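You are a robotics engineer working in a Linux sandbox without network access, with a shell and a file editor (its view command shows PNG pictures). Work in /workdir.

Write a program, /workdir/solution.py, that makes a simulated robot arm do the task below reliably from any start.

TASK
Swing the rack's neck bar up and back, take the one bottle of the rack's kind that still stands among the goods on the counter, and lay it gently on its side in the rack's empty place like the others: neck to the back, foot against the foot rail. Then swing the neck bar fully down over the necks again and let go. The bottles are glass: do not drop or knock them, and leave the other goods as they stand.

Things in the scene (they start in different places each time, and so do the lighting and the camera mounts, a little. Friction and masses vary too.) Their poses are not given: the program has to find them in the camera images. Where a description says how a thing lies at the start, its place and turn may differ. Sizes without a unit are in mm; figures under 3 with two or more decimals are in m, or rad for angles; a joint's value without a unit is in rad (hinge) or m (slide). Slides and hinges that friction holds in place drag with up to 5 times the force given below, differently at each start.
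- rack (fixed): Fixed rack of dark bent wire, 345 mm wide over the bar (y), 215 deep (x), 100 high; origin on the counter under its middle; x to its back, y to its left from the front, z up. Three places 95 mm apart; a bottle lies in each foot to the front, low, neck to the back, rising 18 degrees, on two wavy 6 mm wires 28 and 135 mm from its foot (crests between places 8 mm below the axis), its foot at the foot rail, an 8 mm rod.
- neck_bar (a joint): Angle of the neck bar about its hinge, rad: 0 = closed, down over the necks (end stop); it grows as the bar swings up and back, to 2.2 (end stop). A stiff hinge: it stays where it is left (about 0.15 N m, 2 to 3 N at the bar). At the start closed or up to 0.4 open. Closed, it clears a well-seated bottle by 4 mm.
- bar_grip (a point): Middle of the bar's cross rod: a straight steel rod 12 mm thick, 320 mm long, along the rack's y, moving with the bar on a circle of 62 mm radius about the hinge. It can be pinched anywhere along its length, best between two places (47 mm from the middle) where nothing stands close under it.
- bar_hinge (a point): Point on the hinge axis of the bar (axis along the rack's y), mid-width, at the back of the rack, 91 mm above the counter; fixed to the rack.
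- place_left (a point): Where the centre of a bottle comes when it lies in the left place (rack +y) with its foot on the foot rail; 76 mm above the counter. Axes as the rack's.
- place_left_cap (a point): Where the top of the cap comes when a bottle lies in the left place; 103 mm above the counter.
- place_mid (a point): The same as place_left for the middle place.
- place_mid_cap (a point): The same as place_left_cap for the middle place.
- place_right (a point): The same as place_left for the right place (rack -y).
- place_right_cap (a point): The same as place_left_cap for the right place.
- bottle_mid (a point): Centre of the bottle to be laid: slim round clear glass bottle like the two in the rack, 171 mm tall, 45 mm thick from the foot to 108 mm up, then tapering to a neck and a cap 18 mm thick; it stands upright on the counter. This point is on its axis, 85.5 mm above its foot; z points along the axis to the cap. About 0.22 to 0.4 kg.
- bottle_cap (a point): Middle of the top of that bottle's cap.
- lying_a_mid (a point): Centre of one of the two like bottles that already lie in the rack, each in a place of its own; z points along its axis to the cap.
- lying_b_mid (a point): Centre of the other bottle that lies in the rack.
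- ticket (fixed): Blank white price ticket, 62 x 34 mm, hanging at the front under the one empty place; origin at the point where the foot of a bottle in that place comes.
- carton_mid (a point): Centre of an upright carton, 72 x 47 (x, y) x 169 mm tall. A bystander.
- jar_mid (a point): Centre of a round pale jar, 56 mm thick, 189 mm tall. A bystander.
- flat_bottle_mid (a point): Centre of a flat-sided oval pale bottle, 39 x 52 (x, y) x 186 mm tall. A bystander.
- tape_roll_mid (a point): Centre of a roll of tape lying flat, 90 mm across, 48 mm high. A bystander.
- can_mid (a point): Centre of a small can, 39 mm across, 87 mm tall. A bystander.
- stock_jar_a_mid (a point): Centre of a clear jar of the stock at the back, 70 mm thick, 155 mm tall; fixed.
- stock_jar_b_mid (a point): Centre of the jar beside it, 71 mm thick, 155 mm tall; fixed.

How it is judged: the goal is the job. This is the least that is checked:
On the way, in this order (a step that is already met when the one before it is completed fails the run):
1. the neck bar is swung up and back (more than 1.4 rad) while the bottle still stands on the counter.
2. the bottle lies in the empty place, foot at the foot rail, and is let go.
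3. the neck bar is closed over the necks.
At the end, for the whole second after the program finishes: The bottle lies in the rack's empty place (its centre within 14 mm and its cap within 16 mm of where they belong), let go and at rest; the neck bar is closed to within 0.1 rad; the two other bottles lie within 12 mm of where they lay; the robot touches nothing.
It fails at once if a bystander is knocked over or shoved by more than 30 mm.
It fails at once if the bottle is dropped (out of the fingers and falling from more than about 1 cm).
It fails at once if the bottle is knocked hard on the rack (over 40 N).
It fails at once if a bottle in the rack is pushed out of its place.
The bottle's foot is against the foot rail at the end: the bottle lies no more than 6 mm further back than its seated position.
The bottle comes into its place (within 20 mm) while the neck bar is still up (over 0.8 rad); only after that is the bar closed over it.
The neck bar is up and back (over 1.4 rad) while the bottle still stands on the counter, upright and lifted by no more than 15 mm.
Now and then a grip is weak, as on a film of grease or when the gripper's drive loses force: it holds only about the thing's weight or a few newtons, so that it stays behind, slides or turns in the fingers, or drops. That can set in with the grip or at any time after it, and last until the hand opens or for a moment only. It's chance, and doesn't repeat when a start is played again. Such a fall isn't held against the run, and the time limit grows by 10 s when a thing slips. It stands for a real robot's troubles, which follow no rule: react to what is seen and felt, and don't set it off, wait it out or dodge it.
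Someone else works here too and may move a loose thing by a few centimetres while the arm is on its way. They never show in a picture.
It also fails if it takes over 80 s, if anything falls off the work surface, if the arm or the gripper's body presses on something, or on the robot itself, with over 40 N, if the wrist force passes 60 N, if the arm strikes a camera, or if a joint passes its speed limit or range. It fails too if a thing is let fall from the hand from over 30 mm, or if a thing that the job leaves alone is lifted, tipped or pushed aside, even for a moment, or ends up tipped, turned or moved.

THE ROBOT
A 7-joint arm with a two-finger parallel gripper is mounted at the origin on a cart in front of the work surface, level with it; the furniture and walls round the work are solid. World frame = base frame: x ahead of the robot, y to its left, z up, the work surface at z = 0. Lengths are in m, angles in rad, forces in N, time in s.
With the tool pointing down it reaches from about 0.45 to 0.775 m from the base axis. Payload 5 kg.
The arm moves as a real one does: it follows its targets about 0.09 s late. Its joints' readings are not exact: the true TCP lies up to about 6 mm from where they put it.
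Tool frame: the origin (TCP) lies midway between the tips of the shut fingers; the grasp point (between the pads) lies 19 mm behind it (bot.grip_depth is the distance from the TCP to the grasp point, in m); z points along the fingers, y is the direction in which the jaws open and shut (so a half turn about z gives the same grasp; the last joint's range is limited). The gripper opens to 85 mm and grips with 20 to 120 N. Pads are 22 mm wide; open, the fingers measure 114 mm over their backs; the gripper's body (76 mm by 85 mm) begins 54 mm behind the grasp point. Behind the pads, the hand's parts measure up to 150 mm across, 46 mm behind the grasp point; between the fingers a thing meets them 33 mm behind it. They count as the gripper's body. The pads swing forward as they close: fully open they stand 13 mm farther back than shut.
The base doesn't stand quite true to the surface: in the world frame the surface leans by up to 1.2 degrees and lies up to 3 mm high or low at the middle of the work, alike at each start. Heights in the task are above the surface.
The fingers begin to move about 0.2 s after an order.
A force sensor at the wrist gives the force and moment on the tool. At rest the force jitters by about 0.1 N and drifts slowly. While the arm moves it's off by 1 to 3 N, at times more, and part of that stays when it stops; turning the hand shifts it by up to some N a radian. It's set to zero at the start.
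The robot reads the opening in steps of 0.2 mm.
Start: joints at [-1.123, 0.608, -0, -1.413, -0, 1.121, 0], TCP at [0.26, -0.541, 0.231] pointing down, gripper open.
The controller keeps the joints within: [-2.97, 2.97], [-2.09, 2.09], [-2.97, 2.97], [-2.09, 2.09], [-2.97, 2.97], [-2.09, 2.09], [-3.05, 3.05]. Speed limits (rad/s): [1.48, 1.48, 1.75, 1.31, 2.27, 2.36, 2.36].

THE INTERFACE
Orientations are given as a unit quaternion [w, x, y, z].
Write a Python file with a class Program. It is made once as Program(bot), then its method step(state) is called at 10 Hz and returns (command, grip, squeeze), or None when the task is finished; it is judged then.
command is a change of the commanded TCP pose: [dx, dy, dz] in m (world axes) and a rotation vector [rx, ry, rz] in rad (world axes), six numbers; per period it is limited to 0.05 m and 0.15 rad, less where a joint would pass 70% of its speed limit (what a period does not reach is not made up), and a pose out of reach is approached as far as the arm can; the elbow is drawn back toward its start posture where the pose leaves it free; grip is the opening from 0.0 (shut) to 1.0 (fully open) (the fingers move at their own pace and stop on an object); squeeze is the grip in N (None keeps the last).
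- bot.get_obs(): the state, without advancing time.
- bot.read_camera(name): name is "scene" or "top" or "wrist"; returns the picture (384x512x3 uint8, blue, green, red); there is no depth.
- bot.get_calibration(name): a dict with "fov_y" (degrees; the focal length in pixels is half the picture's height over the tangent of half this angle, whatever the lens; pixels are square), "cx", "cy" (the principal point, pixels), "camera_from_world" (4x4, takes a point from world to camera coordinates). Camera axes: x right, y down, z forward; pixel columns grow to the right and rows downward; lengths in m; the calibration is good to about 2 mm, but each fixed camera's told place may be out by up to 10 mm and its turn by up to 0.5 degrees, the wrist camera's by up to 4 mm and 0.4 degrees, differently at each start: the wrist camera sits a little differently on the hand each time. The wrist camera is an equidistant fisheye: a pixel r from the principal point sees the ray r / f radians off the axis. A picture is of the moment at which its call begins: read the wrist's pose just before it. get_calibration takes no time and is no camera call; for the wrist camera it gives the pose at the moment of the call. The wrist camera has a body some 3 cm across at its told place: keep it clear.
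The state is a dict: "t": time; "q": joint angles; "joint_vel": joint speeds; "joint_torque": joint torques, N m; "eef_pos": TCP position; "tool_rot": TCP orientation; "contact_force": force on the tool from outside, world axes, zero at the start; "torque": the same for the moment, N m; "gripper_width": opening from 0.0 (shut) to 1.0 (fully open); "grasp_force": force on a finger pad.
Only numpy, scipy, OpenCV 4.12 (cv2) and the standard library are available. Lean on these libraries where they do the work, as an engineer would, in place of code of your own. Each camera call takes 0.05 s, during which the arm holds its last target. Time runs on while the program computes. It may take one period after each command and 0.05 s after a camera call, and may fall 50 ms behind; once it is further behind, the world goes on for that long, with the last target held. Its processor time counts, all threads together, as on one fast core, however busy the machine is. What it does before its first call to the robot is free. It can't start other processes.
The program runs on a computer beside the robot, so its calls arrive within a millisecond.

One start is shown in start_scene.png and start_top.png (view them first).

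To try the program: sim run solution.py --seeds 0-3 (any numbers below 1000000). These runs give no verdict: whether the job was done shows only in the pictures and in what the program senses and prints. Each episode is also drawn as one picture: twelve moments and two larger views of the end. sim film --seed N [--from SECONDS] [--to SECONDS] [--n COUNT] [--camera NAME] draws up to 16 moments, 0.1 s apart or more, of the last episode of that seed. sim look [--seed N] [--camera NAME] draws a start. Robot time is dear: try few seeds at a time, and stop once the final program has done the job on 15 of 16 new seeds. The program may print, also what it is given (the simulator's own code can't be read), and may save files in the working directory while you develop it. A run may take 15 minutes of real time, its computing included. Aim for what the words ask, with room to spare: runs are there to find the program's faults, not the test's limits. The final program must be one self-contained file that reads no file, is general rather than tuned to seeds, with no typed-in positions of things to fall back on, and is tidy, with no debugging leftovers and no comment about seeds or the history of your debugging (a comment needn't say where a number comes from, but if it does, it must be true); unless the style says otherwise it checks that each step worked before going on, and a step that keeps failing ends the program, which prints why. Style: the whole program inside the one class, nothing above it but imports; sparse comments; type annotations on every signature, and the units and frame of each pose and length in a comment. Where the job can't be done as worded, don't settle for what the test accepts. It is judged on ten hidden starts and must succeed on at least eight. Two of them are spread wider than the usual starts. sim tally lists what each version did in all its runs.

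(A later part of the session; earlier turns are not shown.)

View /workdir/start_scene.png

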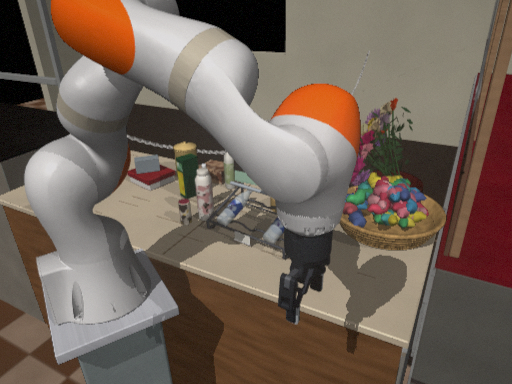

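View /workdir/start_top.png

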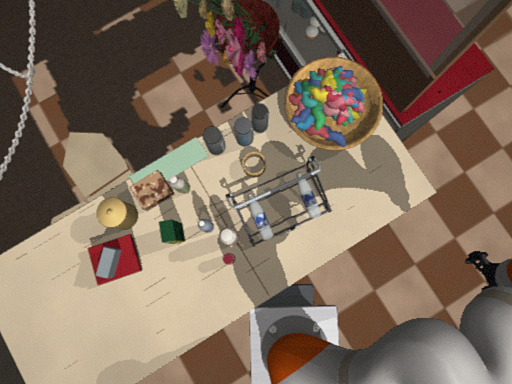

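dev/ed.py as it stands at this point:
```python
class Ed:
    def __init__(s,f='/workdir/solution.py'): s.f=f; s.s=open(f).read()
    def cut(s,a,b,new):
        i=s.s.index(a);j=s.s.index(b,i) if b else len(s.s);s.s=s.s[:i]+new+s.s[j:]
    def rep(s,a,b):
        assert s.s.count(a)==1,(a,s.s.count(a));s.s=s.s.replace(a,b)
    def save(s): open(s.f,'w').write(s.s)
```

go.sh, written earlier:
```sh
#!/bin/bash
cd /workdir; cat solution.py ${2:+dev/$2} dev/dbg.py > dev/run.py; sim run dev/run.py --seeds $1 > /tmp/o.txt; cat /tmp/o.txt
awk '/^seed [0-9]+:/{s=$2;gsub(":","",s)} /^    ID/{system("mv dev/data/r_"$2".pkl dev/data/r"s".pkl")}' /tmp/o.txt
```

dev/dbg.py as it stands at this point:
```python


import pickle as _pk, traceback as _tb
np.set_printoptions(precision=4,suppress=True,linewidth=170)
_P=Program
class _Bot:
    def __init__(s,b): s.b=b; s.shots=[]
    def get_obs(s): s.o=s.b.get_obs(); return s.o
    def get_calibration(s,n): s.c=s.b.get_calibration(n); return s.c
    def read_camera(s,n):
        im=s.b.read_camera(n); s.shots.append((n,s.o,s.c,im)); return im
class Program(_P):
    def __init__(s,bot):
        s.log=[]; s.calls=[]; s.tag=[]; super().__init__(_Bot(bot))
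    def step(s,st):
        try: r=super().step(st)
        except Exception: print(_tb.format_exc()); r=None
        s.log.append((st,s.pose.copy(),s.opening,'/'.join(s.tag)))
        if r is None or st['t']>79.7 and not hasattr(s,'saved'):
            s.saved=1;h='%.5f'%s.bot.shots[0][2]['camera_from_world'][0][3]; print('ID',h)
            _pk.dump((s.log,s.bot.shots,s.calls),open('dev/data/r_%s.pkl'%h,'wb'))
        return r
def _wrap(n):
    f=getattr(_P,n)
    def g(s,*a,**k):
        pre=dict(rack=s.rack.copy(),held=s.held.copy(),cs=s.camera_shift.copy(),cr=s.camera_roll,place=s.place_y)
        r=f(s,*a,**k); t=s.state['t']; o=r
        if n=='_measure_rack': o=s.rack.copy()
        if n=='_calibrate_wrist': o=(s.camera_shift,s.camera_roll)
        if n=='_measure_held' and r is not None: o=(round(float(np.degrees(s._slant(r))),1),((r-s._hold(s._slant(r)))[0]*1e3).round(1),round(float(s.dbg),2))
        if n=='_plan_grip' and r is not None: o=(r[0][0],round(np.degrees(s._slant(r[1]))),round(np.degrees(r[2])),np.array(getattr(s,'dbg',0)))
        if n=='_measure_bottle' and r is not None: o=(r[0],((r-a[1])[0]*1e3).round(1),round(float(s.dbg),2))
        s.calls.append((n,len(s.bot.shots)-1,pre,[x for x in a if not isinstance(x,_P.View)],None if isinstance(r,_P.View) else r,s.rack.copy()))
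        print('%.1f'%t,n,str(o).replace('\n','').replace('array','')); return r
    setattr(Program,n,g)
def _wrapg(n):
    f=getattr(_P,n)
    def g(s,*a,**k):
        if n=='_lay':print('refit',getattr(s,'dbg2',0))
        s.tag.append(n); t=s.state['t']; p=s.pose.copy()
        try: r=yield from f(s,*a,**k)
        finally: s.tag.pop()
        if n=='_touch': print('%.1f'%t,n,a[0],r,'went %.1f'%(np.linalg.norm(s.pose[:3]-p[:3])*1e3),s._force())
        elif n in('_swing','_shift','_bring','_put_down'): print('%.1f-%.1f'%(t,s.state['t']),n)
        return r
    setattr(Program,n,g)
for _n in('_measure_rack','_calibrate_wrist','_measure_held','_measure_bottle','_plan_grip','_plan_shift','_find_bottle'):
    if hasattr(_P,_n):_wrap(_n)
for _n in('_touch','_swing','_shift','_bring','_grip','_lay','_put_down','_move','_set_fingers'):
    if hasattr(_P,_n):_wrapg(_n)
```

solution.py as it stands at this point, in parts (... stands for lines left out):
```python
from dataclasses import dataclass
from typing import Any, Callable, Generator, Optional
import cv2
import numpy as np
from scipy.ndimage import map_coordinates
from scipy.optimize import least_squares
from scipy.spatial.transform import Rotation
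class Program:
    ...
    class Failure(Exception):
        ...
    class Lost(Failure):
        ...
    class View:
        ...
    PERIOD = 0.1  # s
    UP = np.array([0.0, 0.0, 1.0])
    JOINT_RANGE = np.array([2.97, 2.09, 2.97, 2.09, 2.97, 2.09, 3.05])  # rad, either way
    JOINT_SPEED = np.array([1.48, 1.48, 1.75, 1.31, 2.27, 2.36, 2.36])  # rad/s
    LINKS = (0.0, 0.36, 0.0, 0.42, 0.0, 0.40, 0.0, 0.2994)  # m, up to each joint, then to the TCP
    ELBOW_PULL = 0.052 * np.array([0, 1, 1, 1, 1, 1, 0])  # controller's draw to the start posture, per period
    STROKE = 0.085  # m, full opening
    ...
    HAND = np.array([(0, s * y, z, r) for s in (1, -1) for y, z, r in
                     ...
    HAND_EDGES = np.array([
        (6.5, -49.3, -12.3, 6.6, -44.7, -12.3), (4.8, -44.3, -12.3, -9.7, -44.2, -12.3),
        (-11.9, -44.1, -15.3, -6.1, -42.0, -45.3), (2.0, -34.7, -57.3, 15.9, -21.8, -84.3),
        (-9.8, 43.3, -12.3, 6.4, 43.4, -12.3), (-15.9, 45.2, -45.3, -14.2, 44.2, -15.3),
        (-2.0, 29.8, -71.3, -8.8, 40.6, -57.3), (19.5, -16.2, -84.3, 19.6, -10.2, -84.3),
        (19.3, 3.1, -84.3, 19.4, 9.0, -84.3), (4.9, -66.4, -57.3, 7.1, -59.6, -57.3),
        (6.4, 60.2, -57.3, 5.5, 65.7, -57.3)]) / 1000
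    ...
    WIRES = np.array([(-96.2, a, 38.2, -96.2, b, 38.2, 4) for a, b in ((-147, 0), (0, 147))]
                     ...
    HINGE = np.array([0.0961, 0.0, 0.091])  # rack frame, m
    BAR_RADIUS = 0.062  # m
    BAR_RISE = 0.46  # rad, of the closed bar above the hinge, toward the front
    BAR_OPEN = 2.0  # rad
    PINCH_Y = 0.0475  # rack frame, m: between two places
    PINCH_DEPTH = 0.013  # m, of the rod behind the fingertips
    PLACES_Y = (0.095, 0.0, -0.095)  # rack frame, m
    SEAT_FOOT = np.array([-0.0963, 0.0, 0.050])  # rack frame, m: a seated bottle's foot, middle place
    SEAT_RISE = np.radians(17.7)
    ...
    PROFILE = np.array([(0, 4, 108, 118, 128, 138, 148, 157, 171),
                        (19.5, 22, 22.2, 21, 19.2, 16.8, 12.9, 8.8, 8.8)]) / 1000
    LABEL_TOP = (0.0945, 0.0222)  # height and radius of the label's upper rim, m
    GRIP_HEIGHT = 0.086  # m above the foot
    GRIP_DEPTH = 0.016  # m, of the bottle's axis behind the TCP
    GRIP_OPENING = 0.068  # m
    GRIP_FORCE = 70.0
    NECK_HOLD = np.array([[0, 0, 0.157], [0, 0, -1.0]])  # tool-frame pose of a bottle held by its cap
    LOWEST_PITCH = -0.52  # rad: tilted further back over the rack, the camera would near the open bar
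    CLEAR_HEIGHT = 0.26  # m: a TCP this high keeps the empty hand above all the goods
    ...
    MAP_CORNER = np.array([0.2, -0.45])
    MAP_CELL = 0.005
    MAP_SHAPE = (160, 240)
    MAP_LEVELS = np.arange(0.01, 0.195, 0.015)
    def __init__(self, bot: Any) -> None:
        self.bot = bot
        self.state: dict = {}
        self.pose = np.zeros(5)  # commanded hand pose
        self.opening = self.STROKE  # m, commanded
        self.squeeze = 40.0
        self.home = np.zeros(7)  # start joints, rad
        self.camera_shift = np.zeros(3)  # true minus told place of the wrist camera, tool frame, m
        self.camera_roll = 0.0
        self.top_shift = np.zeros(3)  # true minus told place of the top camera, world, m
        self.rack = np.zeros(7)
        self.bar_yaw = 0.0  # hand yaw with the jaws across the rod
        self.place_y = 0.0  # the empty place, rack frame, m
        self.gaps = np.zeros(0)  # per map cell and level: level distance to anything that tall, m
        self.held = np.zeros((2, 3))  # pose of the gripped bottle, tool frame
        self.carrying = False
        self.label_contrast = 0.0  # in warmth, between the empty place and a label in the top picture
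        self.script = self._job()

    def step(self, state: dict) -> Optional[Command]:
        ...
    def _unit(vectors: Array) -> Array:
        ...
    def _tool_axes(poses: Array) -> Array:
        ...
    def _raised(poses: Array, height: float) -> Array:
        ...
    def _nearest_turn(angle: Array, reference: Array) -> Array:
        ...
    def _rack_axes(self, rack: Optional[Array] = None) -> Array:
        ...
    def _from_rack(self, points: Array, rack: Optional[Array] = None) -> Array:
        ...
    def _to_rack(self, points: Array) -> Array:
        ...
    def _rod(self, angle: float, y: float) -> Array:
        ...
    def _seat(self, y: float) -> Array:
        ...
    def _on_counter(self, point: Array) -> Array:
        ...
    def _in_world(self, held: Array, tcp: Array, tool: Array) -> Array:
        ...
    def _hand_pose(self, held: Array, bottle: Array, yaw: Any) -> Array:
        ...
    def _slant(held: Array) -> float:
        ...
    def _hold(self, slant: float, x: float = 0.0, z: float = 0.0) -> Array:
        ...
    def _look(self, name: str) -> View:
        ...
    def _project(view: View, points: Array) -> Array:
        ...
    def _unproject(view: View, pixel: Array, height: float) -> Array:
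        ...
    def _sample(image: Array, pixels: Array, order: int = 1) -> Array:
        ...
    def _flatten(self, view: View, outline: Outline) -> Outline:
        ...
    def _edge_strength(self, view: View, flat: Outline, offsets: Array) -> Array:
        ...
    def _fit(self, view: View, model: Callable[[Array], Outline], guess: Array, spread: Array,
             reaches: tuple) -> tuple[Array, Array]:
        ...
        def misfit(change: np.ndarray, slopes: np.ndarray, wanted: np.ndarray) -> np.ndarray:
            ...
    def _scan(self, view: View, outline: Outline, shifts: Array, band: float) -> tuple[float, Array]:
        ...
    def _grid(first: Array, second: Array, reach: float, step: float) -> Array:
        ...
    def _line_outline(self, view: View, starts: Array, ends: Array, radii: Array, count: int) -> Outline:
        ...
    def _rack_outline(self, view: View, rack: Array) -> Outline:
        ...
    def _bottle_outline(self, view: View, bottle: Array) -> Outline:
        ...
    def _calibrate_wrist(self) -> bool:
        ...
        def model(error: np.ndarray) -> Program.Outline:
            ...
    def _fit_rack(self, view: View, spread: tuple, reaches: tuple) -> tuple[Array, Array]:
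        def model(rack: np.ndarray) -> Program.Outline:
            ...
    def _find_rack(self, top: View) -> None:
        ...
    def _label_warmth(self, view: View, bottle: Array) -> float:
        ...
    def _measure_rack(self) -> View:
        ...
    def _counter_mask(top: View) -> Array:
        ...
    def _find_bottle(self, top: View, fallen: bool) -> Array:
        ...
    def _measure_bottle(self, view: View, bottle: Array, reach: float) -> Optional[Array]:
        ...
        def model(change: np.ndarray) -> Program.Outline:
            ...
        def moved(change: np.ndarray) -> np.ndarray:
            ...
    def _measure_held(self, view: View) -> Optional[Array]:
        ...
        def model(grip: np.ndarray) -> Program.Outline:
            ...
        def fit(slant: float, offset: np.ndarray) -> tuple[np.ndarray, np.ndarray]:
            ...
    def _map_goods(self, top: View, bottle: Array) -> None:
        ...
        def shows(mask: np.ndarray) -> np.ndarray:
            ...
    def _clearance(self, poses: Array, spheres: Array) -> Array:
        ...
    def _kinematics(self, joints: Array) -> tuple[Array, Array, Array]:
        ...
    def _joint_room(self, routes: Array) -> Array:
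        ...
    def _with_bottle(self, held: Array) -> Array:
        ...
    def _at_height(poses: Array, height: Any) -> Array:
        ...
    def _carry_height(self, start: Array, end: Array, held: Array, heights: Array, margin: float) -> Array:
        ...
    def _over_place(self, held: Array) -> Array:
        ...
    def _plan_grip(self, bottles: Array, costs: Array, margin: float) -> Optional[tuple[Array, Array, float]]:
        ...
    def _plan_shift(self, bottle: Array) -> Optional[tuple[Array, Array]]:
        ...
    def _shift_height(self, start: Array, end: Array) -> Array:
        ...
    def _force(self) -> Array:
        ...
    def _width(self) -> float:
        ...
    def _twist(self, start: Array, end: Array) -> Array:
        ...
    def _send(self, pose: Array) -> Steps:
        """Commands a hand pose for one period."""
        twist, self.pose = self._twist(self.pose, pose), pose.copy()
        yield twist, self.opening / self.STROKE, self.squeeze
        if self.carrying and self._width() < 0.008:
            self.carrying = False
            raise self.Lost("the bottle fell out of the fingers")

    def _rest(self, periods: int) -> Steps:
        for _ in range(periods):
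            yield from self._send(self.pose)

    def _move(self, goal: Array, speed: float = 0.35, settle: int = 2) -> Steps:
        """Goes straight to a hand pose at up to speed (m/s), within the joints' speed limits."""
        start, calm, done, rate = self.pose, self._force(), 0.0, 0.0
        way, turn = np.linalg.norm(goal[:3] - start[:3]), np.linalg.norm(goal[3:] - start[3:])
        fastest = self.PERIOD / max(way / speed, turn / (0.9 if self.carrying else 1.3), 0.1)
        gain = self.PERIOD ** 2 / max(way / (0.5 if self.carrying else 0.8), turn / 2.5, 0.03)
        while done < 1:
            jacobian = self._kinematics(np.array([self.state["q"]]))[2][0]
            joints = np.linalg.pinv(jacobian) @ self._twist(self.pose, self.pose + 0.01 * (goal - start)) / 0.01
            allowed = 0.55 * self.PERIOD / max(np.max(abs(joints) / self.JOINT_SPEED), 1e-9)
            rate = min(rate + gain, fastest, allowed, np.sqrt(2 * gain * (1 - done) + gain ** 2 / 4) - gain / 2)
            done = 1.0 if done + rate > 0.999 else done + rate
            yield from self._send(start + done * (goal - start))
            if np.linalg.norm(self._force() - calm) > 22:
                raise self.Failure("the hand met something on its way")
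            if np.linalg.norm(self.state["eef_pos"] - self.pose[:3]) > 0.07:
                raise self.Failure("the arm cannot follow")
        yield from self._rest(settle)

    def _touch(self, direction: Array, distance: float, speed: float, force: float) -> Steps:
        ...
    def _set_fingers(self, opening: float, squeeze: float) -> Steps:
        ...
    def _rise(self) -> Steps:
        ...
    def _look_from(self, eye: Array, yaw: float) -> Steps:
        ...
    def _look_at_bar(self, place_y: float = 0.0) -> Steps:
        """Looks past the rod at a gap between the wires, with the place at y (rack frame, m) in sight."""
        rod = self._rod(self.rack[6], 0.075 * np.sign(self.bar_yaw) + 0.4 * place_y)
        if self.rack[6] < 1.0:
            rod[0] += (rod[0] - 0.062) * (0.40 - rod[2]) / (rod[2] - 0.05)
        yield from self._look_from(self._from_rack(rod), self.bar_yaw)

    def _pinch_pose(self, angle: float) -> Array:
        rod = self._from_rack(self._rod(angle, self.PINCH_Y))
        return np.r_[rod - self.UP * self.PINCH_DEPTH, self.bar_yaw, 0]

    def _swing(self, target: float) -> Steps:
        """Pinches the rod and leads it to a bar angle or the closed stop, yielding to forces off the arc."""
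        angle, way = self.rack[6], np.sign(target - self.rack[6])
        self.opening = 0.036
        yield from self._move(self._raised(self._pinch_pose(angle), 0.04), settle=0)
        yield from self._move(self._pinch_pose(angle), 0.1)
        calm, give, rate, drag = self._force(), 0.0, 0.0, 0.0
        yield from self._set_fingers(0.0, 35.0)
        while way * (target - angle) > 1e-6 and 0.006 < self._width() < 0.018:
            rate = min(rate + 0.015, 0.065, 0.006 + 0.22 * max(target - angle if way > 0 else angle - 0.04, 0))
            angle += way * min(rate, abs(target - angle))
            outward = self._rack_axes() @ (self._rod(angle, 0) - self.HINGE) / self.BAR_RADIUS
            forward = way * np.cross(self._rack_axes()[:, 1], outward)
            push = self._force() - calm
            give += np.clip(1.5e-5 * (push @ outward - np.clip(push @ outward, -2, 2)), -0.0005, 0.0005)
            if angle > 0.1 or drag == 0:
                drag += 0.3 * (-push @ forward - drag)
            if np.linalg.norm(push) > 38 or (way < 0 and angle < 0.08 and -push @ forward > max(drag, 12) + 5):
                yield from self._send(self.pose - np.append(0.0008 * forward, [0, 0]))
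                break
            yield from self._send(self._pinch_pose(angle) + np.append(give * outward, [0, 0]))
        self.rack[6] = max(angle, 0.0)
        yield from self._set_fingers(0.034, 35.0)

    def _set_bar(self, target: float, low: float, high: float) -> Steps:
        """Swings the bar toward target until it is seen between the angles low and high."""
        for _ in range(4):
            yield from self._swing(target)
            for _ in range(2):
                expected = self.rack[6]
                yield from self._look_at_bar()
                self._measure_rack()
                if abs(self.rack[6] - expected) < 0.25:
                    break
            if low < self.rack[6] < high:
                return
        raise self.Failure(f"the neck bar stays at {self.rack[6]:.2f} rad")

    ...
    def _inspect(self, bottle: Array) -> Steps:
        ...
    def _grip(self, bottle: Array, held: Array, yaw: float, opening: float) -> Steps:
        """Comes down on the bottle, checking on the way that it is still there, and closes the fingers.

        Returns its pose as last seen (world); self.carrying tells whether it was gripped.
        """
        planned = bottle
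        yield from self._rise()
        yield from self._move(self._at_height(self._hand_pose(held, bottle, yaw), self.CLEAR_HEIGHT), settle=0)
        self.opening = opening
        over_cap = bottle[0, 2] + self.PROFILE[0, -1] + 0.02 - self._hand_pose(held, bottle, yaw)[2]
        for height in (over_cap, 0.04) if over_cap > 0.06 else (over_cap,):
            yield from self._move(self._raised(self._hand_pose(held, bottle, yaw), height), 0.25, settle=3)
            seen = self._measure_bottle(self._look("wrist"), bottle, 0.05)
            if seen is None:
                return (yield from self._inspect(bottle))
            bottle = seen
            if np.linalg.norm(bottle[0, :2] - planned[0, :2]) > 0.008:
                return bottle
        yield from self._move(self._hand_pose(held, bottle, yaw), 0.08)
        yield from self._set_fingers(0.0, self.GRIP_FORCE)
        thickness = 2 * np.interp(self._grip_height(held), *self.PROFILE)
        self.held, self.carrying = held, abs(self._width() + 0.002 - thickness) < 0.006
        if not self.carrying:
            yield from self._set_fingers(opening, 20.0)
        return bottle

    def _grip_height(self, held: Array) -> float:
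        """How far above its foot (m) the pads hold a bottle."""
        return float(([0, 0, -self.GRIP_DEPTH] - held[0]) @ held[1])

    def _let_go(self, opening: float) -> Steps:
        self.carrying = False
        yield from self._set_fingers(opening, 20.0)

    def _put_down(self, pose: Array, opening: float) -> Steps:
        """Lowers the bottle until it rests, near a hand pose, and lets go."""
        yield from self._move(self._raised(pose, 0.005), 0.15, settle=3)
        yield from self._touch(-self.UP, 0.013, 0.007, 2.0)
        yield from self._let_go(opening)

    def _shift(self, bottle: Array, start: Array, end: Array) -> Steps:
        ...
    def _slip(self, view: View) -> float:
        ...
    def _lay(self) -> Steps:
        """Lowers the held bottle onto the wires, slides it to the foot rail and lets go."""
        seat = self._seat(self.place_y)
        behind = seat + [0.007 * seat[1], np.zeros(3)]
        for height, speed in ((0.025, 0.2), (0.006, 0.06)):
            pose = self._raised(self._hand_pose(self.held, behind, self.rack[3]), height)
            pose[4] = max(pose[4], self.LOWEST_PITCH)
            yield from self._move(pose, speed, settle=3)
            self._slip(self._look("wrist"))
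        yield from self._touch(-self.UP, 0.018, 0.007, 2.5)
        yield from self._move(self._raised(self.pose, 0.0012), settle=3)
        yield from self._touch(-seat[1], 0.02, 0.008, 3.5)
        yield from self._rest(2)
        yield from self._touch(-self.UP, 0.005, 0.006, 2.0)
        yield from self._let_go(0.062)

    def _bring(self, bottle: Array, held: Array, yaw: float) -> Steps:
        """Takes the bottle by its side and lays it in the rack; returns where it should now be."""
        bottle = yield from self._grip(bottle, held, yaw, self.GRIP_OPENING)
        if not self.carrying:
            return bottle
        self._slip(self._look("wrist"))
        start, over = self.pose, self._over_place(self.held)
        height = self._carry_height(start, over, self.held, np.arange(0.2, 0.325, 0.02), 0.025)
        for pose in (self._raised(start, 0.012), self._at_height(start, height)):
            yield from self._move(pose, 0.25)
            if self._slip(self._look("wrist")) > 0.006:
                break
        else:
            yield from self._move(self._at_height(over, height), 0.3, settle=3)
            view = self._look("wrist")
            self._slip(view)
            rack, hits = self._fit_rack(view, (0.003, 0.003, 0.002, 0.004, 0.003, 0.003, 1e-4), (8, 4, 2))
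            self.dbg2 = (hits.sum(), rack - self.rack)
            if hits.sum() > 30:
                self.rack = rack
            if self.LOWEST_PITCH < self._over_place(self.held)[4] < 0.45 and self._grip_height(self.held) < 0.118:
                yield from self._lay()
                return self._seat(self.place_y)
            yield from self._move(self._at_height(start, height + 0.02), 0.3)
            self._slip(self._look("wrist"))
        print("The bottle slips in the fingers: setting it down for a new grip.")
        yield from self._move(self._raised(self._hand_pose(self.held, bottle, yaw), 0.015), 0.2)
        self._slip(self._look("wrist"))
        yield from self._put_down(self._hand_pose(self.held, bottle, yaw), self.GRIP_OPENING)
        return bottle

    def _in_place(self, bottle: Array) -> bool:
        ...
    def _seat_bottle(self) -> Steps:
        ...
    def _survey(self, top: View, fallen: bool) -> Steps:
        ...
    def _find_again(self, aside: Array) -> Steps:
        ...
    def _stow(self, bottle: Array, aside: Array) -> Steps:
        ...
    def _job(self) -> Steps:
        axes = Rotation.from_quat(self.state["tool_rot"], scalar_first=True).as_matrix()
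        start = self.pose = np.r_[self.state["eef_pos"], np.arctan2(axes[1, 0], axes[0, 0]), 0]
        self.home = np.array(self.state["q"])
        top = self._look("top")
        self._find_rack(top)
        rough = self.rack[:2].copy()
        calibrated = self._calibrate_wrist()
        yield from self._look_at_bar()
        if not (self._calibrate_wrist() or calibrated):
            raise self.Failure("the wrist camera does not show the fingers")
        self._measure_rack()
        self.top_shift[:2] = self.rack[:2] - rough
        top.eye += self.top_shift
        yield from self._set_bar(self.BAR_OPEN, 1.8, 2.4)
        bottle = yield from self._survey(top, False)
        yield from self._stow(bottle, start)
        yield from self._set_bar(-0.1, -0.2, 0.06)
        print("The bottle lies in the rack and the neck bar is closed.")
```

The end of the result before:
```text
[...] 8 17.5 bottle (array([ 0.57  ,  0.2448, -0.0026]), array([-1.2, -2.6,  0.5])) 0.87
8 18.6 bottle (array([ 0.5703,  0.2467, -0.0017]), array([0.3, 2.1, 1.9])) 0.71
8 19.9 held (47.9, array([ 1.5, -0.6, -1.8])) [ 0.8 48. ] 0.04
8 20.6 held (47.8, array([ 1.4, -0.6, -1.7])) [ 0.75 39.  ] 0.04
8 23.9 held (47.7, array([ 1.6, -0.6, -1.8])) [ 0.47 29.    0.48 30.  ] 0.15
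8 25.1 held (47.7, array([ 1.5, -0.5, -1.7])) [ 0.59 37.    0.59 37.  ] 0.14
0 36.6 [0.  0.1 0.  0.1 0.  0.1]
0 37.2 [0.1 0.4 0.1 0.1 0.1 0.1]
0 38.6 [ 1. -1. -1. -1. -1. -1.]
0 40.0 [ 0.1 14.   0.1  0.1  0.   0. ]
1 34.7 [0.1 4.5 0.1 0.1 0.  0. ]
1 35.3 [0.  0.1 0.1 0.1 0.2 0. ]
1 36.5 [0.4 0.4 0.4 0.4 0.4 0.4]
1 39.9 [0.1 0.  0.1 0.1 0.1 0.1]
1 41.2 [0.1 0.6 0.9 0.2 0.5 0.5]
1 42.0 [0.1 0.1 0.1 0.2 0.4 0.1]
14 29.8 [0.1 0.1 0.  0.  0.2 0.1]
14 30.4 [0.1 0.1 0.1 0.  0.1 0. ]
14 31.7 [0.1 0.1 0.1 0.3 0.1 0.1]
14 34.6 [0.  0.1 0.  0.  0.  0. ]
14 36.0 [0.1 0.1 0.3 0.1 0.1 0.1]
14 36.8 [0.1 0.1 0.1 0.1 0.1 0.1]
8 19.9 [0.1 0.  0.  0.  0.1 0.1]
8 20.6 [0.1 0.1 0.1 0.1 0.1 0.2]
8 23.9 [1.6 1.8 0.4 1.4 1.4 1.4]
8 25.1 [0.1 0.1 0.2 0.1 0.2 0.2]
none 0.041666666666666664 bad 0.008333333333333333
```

```bash
cd /workdir/dev; python3 - <<'E'
from ed import Ed
e=Ed();rep,cut=e.rep,e.cut
cut("    def _pinch_pose","    def _set_bar",'''    def _swing(self, target: float) -> Steps:
        """Takes the rod loosely between the fingers and pushes it round to a bar angle or the closed stop.

        A tight pinch would roll the rod along the pads and strain the hinge. The hand runs a little
        ahead of the rod's rise and fall, so that friction on the pushing pad always helps.
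        """
        def pose(angle: float, lag: float) -> np.ndarray:
            rising = max(abs(upright - first) - max(way * (upright - angle), 0), 0) * (way * (upright - first) > 0)
            lead = 0.009 * rising - 0.005 * (abs(angle - first) - rising)
            rod = self._rod(angle, self.ROD_Y) + [way * lag, 0, lead - self.ROD_DEPTH]
            return np.r_[self._from_rack(rod), self.bar_yaw, 0]

        first, upright = self.rack[6], np.pi / 2 - self.BAR_RISE
        way, play = np.sign(target - first), self.ROD_OPENING / 2 - 0.006
        self.opening, self.squeeze = self.ROD_OPENING, 100.0
        yield from self._move(self._raised(pose(first, 0), 0.04), settle=0)
        yield from self._move(pose(first, 0), 0.1)
        calm, angle, rate, drag = self._force(), first, 0.0, None
        yield from self._move(pose(first, play), 0.02, settle=0)
        while way * (target - angle) > 1e-6:
            rate = min(rate + 0.015, 0.065, 0.008 + 0.22 * max(target - angle if way > 0 else angle - 0.03, 0))
            angle += way * min(rate, abs(target - angle))
            yield from self._send(pose(angle, play))
            push = np.linalg.norm(self._force() - calm)
            if angle > 0.15 or drag is None:
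                drag = push if drag is None else drag + 0.3 * (push - drag)
            if push > 32 or (way < 0 and angle < 0.15 and push > max(drag, 6) + 8):
                break
        self.rack[6] = max(angle, 0.0)
        yield from self._move(pose(angle, 0), 0.05, settle=1)

''')
cut("    PINCH_Y","    PLACES_Y",'''    ROD_Y = 0.0475  # rack frame, m: where the fingers take the rod, between two places
    ROD_DEPTH = 0.022  # m, of the rod behind the TCP
    ROD_OPENING = 0.026  # m
''')
rep("self._set_bar(-0.1,","self._set_bar(-0.2,")
rep('''    def _move(self, goal: Array, speed: float = 0.35, settle: int = 2) -> Steps:
        """Goes straight to a hand pose at up to speed (m/s), within the joints' speed limits."""''','''    def _weak(self) -> bool:
        return self.state["grasp_force"] < 0.3 * self.GRIP_FORCE

    def _move(self, goal: Array, speed: float = 0.35, settle: int = 2, wary: bool = False) -> Steps:
        """Goes straight to a hand pose at up to speed (m/s); a wary move ends when the grip weakens."""''')
rep("        while done < 1:\n","        while done < 1 and not (wary and self._weak()):\n")
rep("abs(self._width() + 0.002 - thickness) < 0.006\n","abs(self._width() + 0.002 - thickness) < 0.006 and not self._weak()\n")
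rep("""        yield from self._set_fingers(0.0, self.GRIP_FORCE)
""","""        self.unloaded = self._force()
        yield from self._set_fingers(0.0, self.GRIP_FORCE)
""")
rep("        self.carrying = False\n        self.label","        self.carrying = False\n        self.unloaded = np.zeros(3)  # wrist force just before the grip, world\n        self.label")
cut("    def _put_down","    def _slip",'''    def _lower(self, distance: float) -> Steps:
        if not (yield from self._touch(-self.UP, distance, 0.007, 2.2)):
            raise self.Failure("the bottle finds no support")

    def _put_down(self, pose: Array, lowest: float, opening: float) -> Steps:
        """Lowers the bottle until it rests, at a hand pose or down to a TCP height (m), and lets go."""
        yield from self._move(self._at_height(pose, max(pose[2], lowest) + 0.004), 0.15, settle=3)
        # After a slip the bottle may be resting already.
        if self.unloaded[2] - self._force()[2] > 0.5:
            yield from self._lower(self.pose[2] - lowest + 0.015)
        yield from self._let_go(opening)

    def _shift(self, bottle: Array, start: Array, end: Array) -> Steps:
        """Takes the bottle by its cap to where the hand has room; returns where it should stand."""
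        bottle = yield from self._grip(bottle, self.NECK_HOLD, start[3], 0.045)
        if not self.carrying:
            return bottle
        start, end = self.pose, self._raised(end, self._to_rack(bottle[0])[2])
        before = self._measure_bottle(self._look("wrist"), bottle, 0.003)
        yield from self._move(self._raised(start, 0.008), 0.04, settle=4)
        after = self._measure_bottle(self._look("wrist"), bottle + [0.008 * self.UP, np.zeros(3)], 0.003)
        stayed = before is not None and after is not None and (after - before)[0, 2] < 0.0045
        if stayed or self._weak() or self.unloaded[2] - self._force()[2] < 1.3:
            print("The cap slips in the fingers: setting the bottle down for a new grip.")
            end = start
        else:
            height = self._shift_height(start, end)
            yield from self._move(self._at_height(start, height), 0.2, settle=0)
            yield from self._move(self._at_height(end, height), 0.15, settle=0)
        yield from self._put_down(end, end[2], 0.045)
        return np.array([self._in_world(self.NECK_HOLD, self.pose[:3], self._tool_axes(self.pose))[0], self.UP])

''')
rep("        yield from self._touch(-self.UP, 0.018, 0.007, 2.5)\n","        yield from self._lower(0.024)\n")
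rep("""            yield from self._move(pose, 0.25)
            if self._slip(self._look("wrist")) > 0.006:""","""            yield from self._move(pose, 0.25, wary=True)
            if self._weak() or self._slip(self._look("wrist")) > 0.006:""")
rep("""            self._slip(self._look("wrist"))
        print("The bottle slips in the fingers: setting it down for a new grip.")
        yield from self._move(self._raised(self._hand_pose(self.held, bottle, yaw), 0.015), 0.2)
        self._slip(self._look("wrist"))
        yield from self._put_down(self._hand_pose(self.held, bottle, yaw), self.GRIP_OPENING)
""","""        print("The bottle slips in the fingers: setting it down for a new grip.")
        self._slip(self._look("wrist"))
        rest = self._hand_pose(self.held, bottle, yaw)
        yield from self._move(self._at_height(rest, min(rest[2] + 0.025, self.pose[2])), 0.2)
        self._slip(self._look("wrist"))
        yield from self._put_down(self._hand_pose(self.held, bottle, yaw), start[2], self.GRIP_OPENING)
""")
e.save()
s=open('dbg.py').read().replace("round(float(s.dbg),2)","np.round(s.dbg,2)");open('dbg.py','w').write(s)
E
./go.sh 0,4,5,6 2>&1 | grep -v calibr
```

```text
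seed 0: ran (50.25 s, 0.7 s of it while the program computed)
  peaks (forces smoothed over 0.04 s; joint_speed as a share of its limit): {'wrist_N': 15.04, 'joint_speed': 0.67}
  printed:
    3.0 _measure_rack [ 0.4725 -0.026   0.0007 -0.4181 -0.0054 -0.0077  0.2073]
    3.0-8.7 _swing
    10.3 _measure_rack [ 0.4733 -0.0241  0.0026 -0.4195 -0.0054 -0.0043  1.9494]
    10.3 _find_bottle [[0.5614 0.3081 0.0009] [0.     0.     1.    ]]
    12.2 _measure_bottle (([0.56  , 0.3097, 0.0015]), ([-1.4,  1.6,  0.6]), np.float64(1.0))
    12.2 _plan_grip None
    12.2 _plan_grip (([0.5   , 0.39  , 0.0001]), 56, -22, ([  0.0309,   0.311 , 147.    ]))
    12.2 _plan_shift (([0.56  , 0.3097, 0.1585, 1.0288, 0.    ]), ([0.5   , 0.39  , 0.1571, 1.0288, 0.    ]))
    13.9 _measure_bottle (([0.5605, 0.3095, 0.0016]), ([ 0.6, -0.2,  0.1]), np.float64(0.97))
    15.3 _measure_bottle (([0.5605, 0.3096, 0.0015]), ([-0. ,  0.1, -0.1]), np.float64(0.89))
    16.0 _measure_bottle (([0.5602, 0.3096, 0.0091]), ([-0.3,  0.1, -0.5]), np.float64(0.93))
    20.4 _touch [-0. -0. -1.] True went 4.2 [-1.2511 -2.2778  8.9072]
    18.4-21.8 _put_down
    12.2-21.8 _shift
    21.8 _plan_grip (([0.5   , 0.39  , 0.0007]), 56, -22, ([ 0.0309,  0.2839, 34.    ]))
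    25.5 _measure_bottle (([ 0.4998,  0.3917, -0.0009]), ([-0.2,  1.7, -1.6]), np.float64(1.0))
    26.4 _measure_bottle (([ 0.5009,  0.3907, -0.0023]), ([ 1. , -1. , -1.4]), np.float64(0.87))
    27.8 _measure_held (55.6, ([ 1.1, -1.1,  0.1]), ([ 0.73, 60.  ]))
    28.3 _measure_held (55.5, ([ 0.9, -1. ,  0.3]), ([ 0.69, 58.  ]))
    29.8 _measure_held None
    32.1 _measure_held (55.2, ([ 1.7, -1.1, -1.1]), ([ 0.51, 40.  ,  0.53, 42.  ]))
    refit (np.int64(59), array([ 0.0004,  0.0019, -0.0023,  0.0024, -0.0009,  0.0026,  0.    ]))
    33.8 _measure_held (55.2, ([ 1.2, -1. ,  0.1]), ([ 0.65, 53.  ]))
    34.6 _measure_held (55.2, ([ 1.2, -1. ,  0. ]), ([ 0.62, 50.  ]))
    34.6 _touch [-0. -0. -1.] True went 2.1 [-2.4927 -1.7974 -1.2817]
    35.7 _touch [-0.8694  0.3847 -0.3101] True went 5.6 [ 2.3226 -1.847  -0.0391]
    36.8 _touch [-0. -0. -1.] True went 1.2 [ 3.6464 -1.9668  0.6388]
    21.8-37.7 _bring
    40.6 _measure_rack [ 0.4729 -0.0248  0.0024 -0.4192 -0.0037 -0.0016  1.944 ]
    40.6 _measure_bottle (([0.4227, 0.1012, 0.0514]), ([-0.8, -0.2, -0.5]), np.float64(0.82))
    40.6-47.1 _swing
    48.9 _measure_rack [ 0.4727 -0.0254  0.0001 -0.4192 -0.0053 -0.004  -0.0024]
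    The bottle lies in the rack and the neck bar is closed.
    ID 0.11485
seed 4: ran (49.3 s, 0.55 s of it while the program computed)
  peaks (forces smoothed over 0.04 s; joint_speed as a share of its limit): {'wrist_N': 19.73, 'joint_speed': 0.67}
  printed:
    3.6 _measure_rack [ 0.5367  0.0611  0.0014  0.3125 -0.005  -0.0107  0.3608]
    3.6-9.1 _swing
    10.7 _measure_rack [ 0.537   0.0621  0.0023  0.3112 -0.0087 -0.0079  1.9423]
    10.7 _find_bottle [[0.4779 0.3217 0.0004] [0.     0.     1.    ]]
    12.5 _measure_bottle (([ 0.4733,  0.3246, -0.0001]), ([-4.6,  2.9, -0.5]), np.float64(0.98))
    12.5 _plan_grip None
    12.5 _plan_grip (([ 0.38  ,  0.42  , -0.0011]), 48, -36, ([ 0.031 ,  0.2057, 39.    ]))
    12.5 _plan_shift (([0.4733, 0.3246, 0.1569, 0.9502, 0.    ]), ([0.38  , 0.42  , 0.1559, 0.9502, 0.    ]))
    13.9 _measure_bottle (([ 0.4738,  0.3247, -0.    ]), ([0.5, 0.1, 0.1]), np.float64(0.9))
    15.3 _measure_bottle (([0.4739, 0.325 , 0.0003]), ([0.1, 0.3, 0.4]), np.float64(0.83))
    16.0 _measure_bottle (([0.4737, 0.3248, 0.0083]), ([-0.1,  0.1,  0.3]), np.float64(0.88))
    18.1 _touch [-0. -0. -1.] True went 3.5 [ 0.383  -0.8032  6.7327]
    17.5-19.4 _put_down
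    12.5-19.4 _shift
    19.4 _plan_grip (([ 0.38 ,  0.42 , -0.001]), 48, -36, ([ 0.031 ,  0.2057, 18.    ]))
    23.1 _measure_bottle (([ 0.3801,  0.4219, -0.0015]), ([ 0.1,  1.9, -0.5]), np.float64(0.98))
    24.0 _measure_bottle (([ 0.3806,  0.4216, -0.0026]), ([ 0.5, -0.4, -1. ]), np.float64(0.95))
    25.4 _measure_held (47.8, ([ 0.8, -0.3,  0.5]), ([ 0.79, 55.  ]))
    25.9 _measure_held (47.4, ([ 0.9, -0.4,  0.3]), ([ 0.74, 52.  ]))
    27.4 _measure_held (47.3, ([ 1.1, -0.4,  0.1]), ([ 0.55, 41.  ,  0.6 , 45.  ]))
    30.4 _measure_held (47.8, ([ 0.3, -0.7,  0.6]), ([ 0.66, 49.  ]))
    refit (np.int64(57), array([-0.0007,  0.003 ,  0.0001, -0.0003,  0.004 ,  0.002 ,  0.    ]))
    32.0 _measure_held (46.9, ([ 1.4, -0.5, -0.2]), ([ 0.63, 44.  ]))
    32.8 _measure_held (47.1, ([ 1.2, -0.6,  0.2]), ([ 0.62, 43.  ]))
    32.8 _touch [-0. -0. -1.] True went 2.1 [ 0.639  -2.8259 -1.0905]
    34.0 _touch [-0.9051 -0.2927 -0.3085] True went 6.4 [ 5.35    1.8636 -0.0245]
    35.1 _touch [-0. -0. -1.] True went 1.2 [6.2767 1.9875 0.3134]
    19.4-36.0 _bring
    39.0 _measure_rack [ 0.537   0.0615  0.0018  0.3111 -0.0033 -0.0079  1.9318]
    39.0 _measure_bottle (([ 0.4731, -0.0574,  0.0516]), ([-1. ,  0.7, -0.6]), np.float64(0.71))
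    39.0-46.1 _swing
    48.0 _measure_rack [ 0.5367  0.0622  0.001   0.3117 -0.0077 -0.0092 -0.0029]
    The bottle lies in the rack and the neck bar is closed.
    ID 0.11293
seed 5: ran (41.45 s, 0.45 s of it while the program computed)
  peaks (forces smoothed over 0.04 s; joint_speed as a share of its limit): {'wrist_N': 14.15, 'joint_speed': 0.69}
  printed:
    3.4 _measure_rack [ 0.5255 -0.0807  0.0005  0.0951 -0.0105 -0.0063  0.1923]
    3.4-9.1 _swing
    10.7 _measure_rack [ 0.5263 -0.0805  0.0019  0.0933 -0.0159 -0.0044  1.9547]
    10.7 _find_bottle [[ 0.4214  0.5135 -0.0017] [ 0.      0.      1.    ]]
    13.2 _measure_bottle (([ 0.4169,  0.5189, -0.0012]), ([-4.5,  5.3,  0.5]), np.float64(0.98))
    13.2 _plan_grip (([ 0.4169,  0.5189, -0.0012]), 48, 63, ([ 0.018 ,  0.1432, 14.    ]))
    15.6 _measure_bottle (([ 0.4167,  0.5192, -0.0033]), ([-0.2,  0.3, -2. ]), np.float64(0.93))
    16.6 _measure_bottle (([ 0.417 ,  0.5198, -0.003 ]), ([0.3, 0.6, 0.3]), np.float64(0.65))
    17.8 _measure_held (47.7, ([ 0.7, -0.7,  0.4]), ([ 0.77, 53.  ]))
    18.4 _measure_held (47.7, ([ 0.7, -0.8,  0.4]), ([ 0.79, 53.  ]))
    19.9 _measure_held (47.4, ([ 0.7, -0.8,  0.6]), ([ 0.63, 41.  ]))
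    22.6 _measure_held (49.0, ([-1. , -1.1,  0.8]), ([ 0.59, 37.  ,  0.56, 36.  ]))
    refit (np.int64(47), array([-0.0018,  0.0024, -0.0005,  0.0017,  0.0013,  0.0005,  0.    ]))
    24.4 _measure_held (47.6, ([ 0.4, -0.5,  1.3]), ([ 0.79, 49.  ]))
    25.1 _measure_held (47.8, ([ 0.2, -0.4,  1.5]), ([ 0.71, 44.  ]))
    25.1 _touch [-0. -0. -1.] True went 4.2 [-1.5644 -3.5353  1.0184]
    26.6 _touch [-0.9437 -0.0911 -0.3179] True went 5.6 [ 5.1238 -0.3694  0.7662]
    27.7 _touch [-0. -0. -1.] True went 1.2 [6.2405 0.0364 0.7207]
    13.2-28.6 _bring
    31.5 _measure_rack [ 0.5263 -0.081   0.0015  0.0946 -0.0123 -0.0047  1.9497]
    31.5 _measure_bottle (([0.4204, 0.0049, 0.0498]), ([-0.4,  0.3, -0.1]), np.float64(0.8))
    31.5-38.3 _swing
    40.1 _measure_rack [ 0.5256 -0.0794  0.0003  0.0937 -0.0098 -0.009  -0.002 ]
    The bottle lies in the rack and the neck bar is closed.
    ID 0.11076
seed 6: ran (41.39 s, 0.49 s of it while the program computed)
  peaks (forces smoothed over 0.04 s; joint_speed as a share of its limit): {'wrist_N': 16.02, 'joint_speed': 0.66}
  printed:
    3.6 _measure_rack [ 0.5188 -0.0257  0.0014  0.3388 -0.0039 -0.0123  0.0746]
    3.6-9.6 _swing
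    11.2 _measure_rack [ 0.5187 -0.0237  0.0029  0.3383 -0.0094 -0.0096  1.9661]
    11.2 _find_bottle [[0.64   0.255  0.0026] [0.     0.     1.    ]]
    13.1 _measure_bottle (([0.642 , 0.2564, 0.0029]), ([2. , 1.4, 0.3]), np.float64(0.98))
    13.1 _plan_grip (([0.642 , 0.2564, 0.0029]), 48, -22, ([0.0138, 0.396 , 4.    ]))
    15.9 _measure_bottle (([ 0.6424,  0.2577, -0.0001]), ([ 0.4,  1.3, -3. ]), np.float64(0.92))
    16.8 _measure_bottle (([ 0.6429,  0.2565, -0.0008]), ([ 0.5, -1.2, -0.7]), np.float64(0.91))
    18.2 _measure_held (47.2, ([ 1.6, -0.7, -1.3]), ([ 0.7, 51. ]))
    18.7 _measure_held (47.4, ([ 2.9, -1. , -0.3]), ([ 0.59, 41.  ,  0.53, 37.  ]))
    20.1 _measure_held (48.0, ([ 2.2, -0.5,  1.5]), ([ 0.5 , 39.  ,  0.39, 18.  ]))
    22.8 _measure_held (48.5, ([ 1.4, -0.6,  1.2]), ([ 0.6, 44. ]))
    refit (np.int64(60), array([-0.0008,  0.0009, -0.0006, -0.0011,  0.0046,  0.0001,  0.    ]))
    24.3 _measure_held (47.9, ([ 2.3, -0.4,  1.1]), ([ 0.66, 48.  ]))
    25.1 _measure_held (48.0, ([ 2.2, -0.3,  1.5]), ([ 0.66, 49.  ]))
    25.1 _touch [-0. -0. -1.] True went 4.2 [-3.4281 -0.9699  3.1099]
    26.5 _touch [-0.8967 -0.3175 -0.3085] True went 5.6 [ 2.8904  1.5841 -0.7293]
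    27.6 _touch [-0. -0. -1.] True went 1.2 [ 3.9799  1.6155 -0.4899]
    13.1-28.5 _bring
    31.4 _measure_rack [ 0.5188 -0.0242  0.0027  0.3391 -0.0065 -0.0114  1.9609]
    31.4 _measure_bottle (([ 0.4273, -0.0566,  0.0515]), ([-0.1, -0.9, -0.6]), np.float64(0.86))
    31.4-38.2 _swing
    40.0 _measure_rack [ 0.5189 -0.0247  0.0012  0.3388 -0.0076 -0.0079  0.0012]
    The bottle lies in the rack and the neck bar is closed.
    ID 0.07808
seed 0 drawn, picture: /workdir/pics/film_65_0.png
seed 4 drawn, picture: /workdir/pics/film_65_4.png
seed 5 drawn, picture: /workdir/pics/film_65_5.png
seed 6 drawn, picture: /workdir/pics/film_65_6.png
4 run
```

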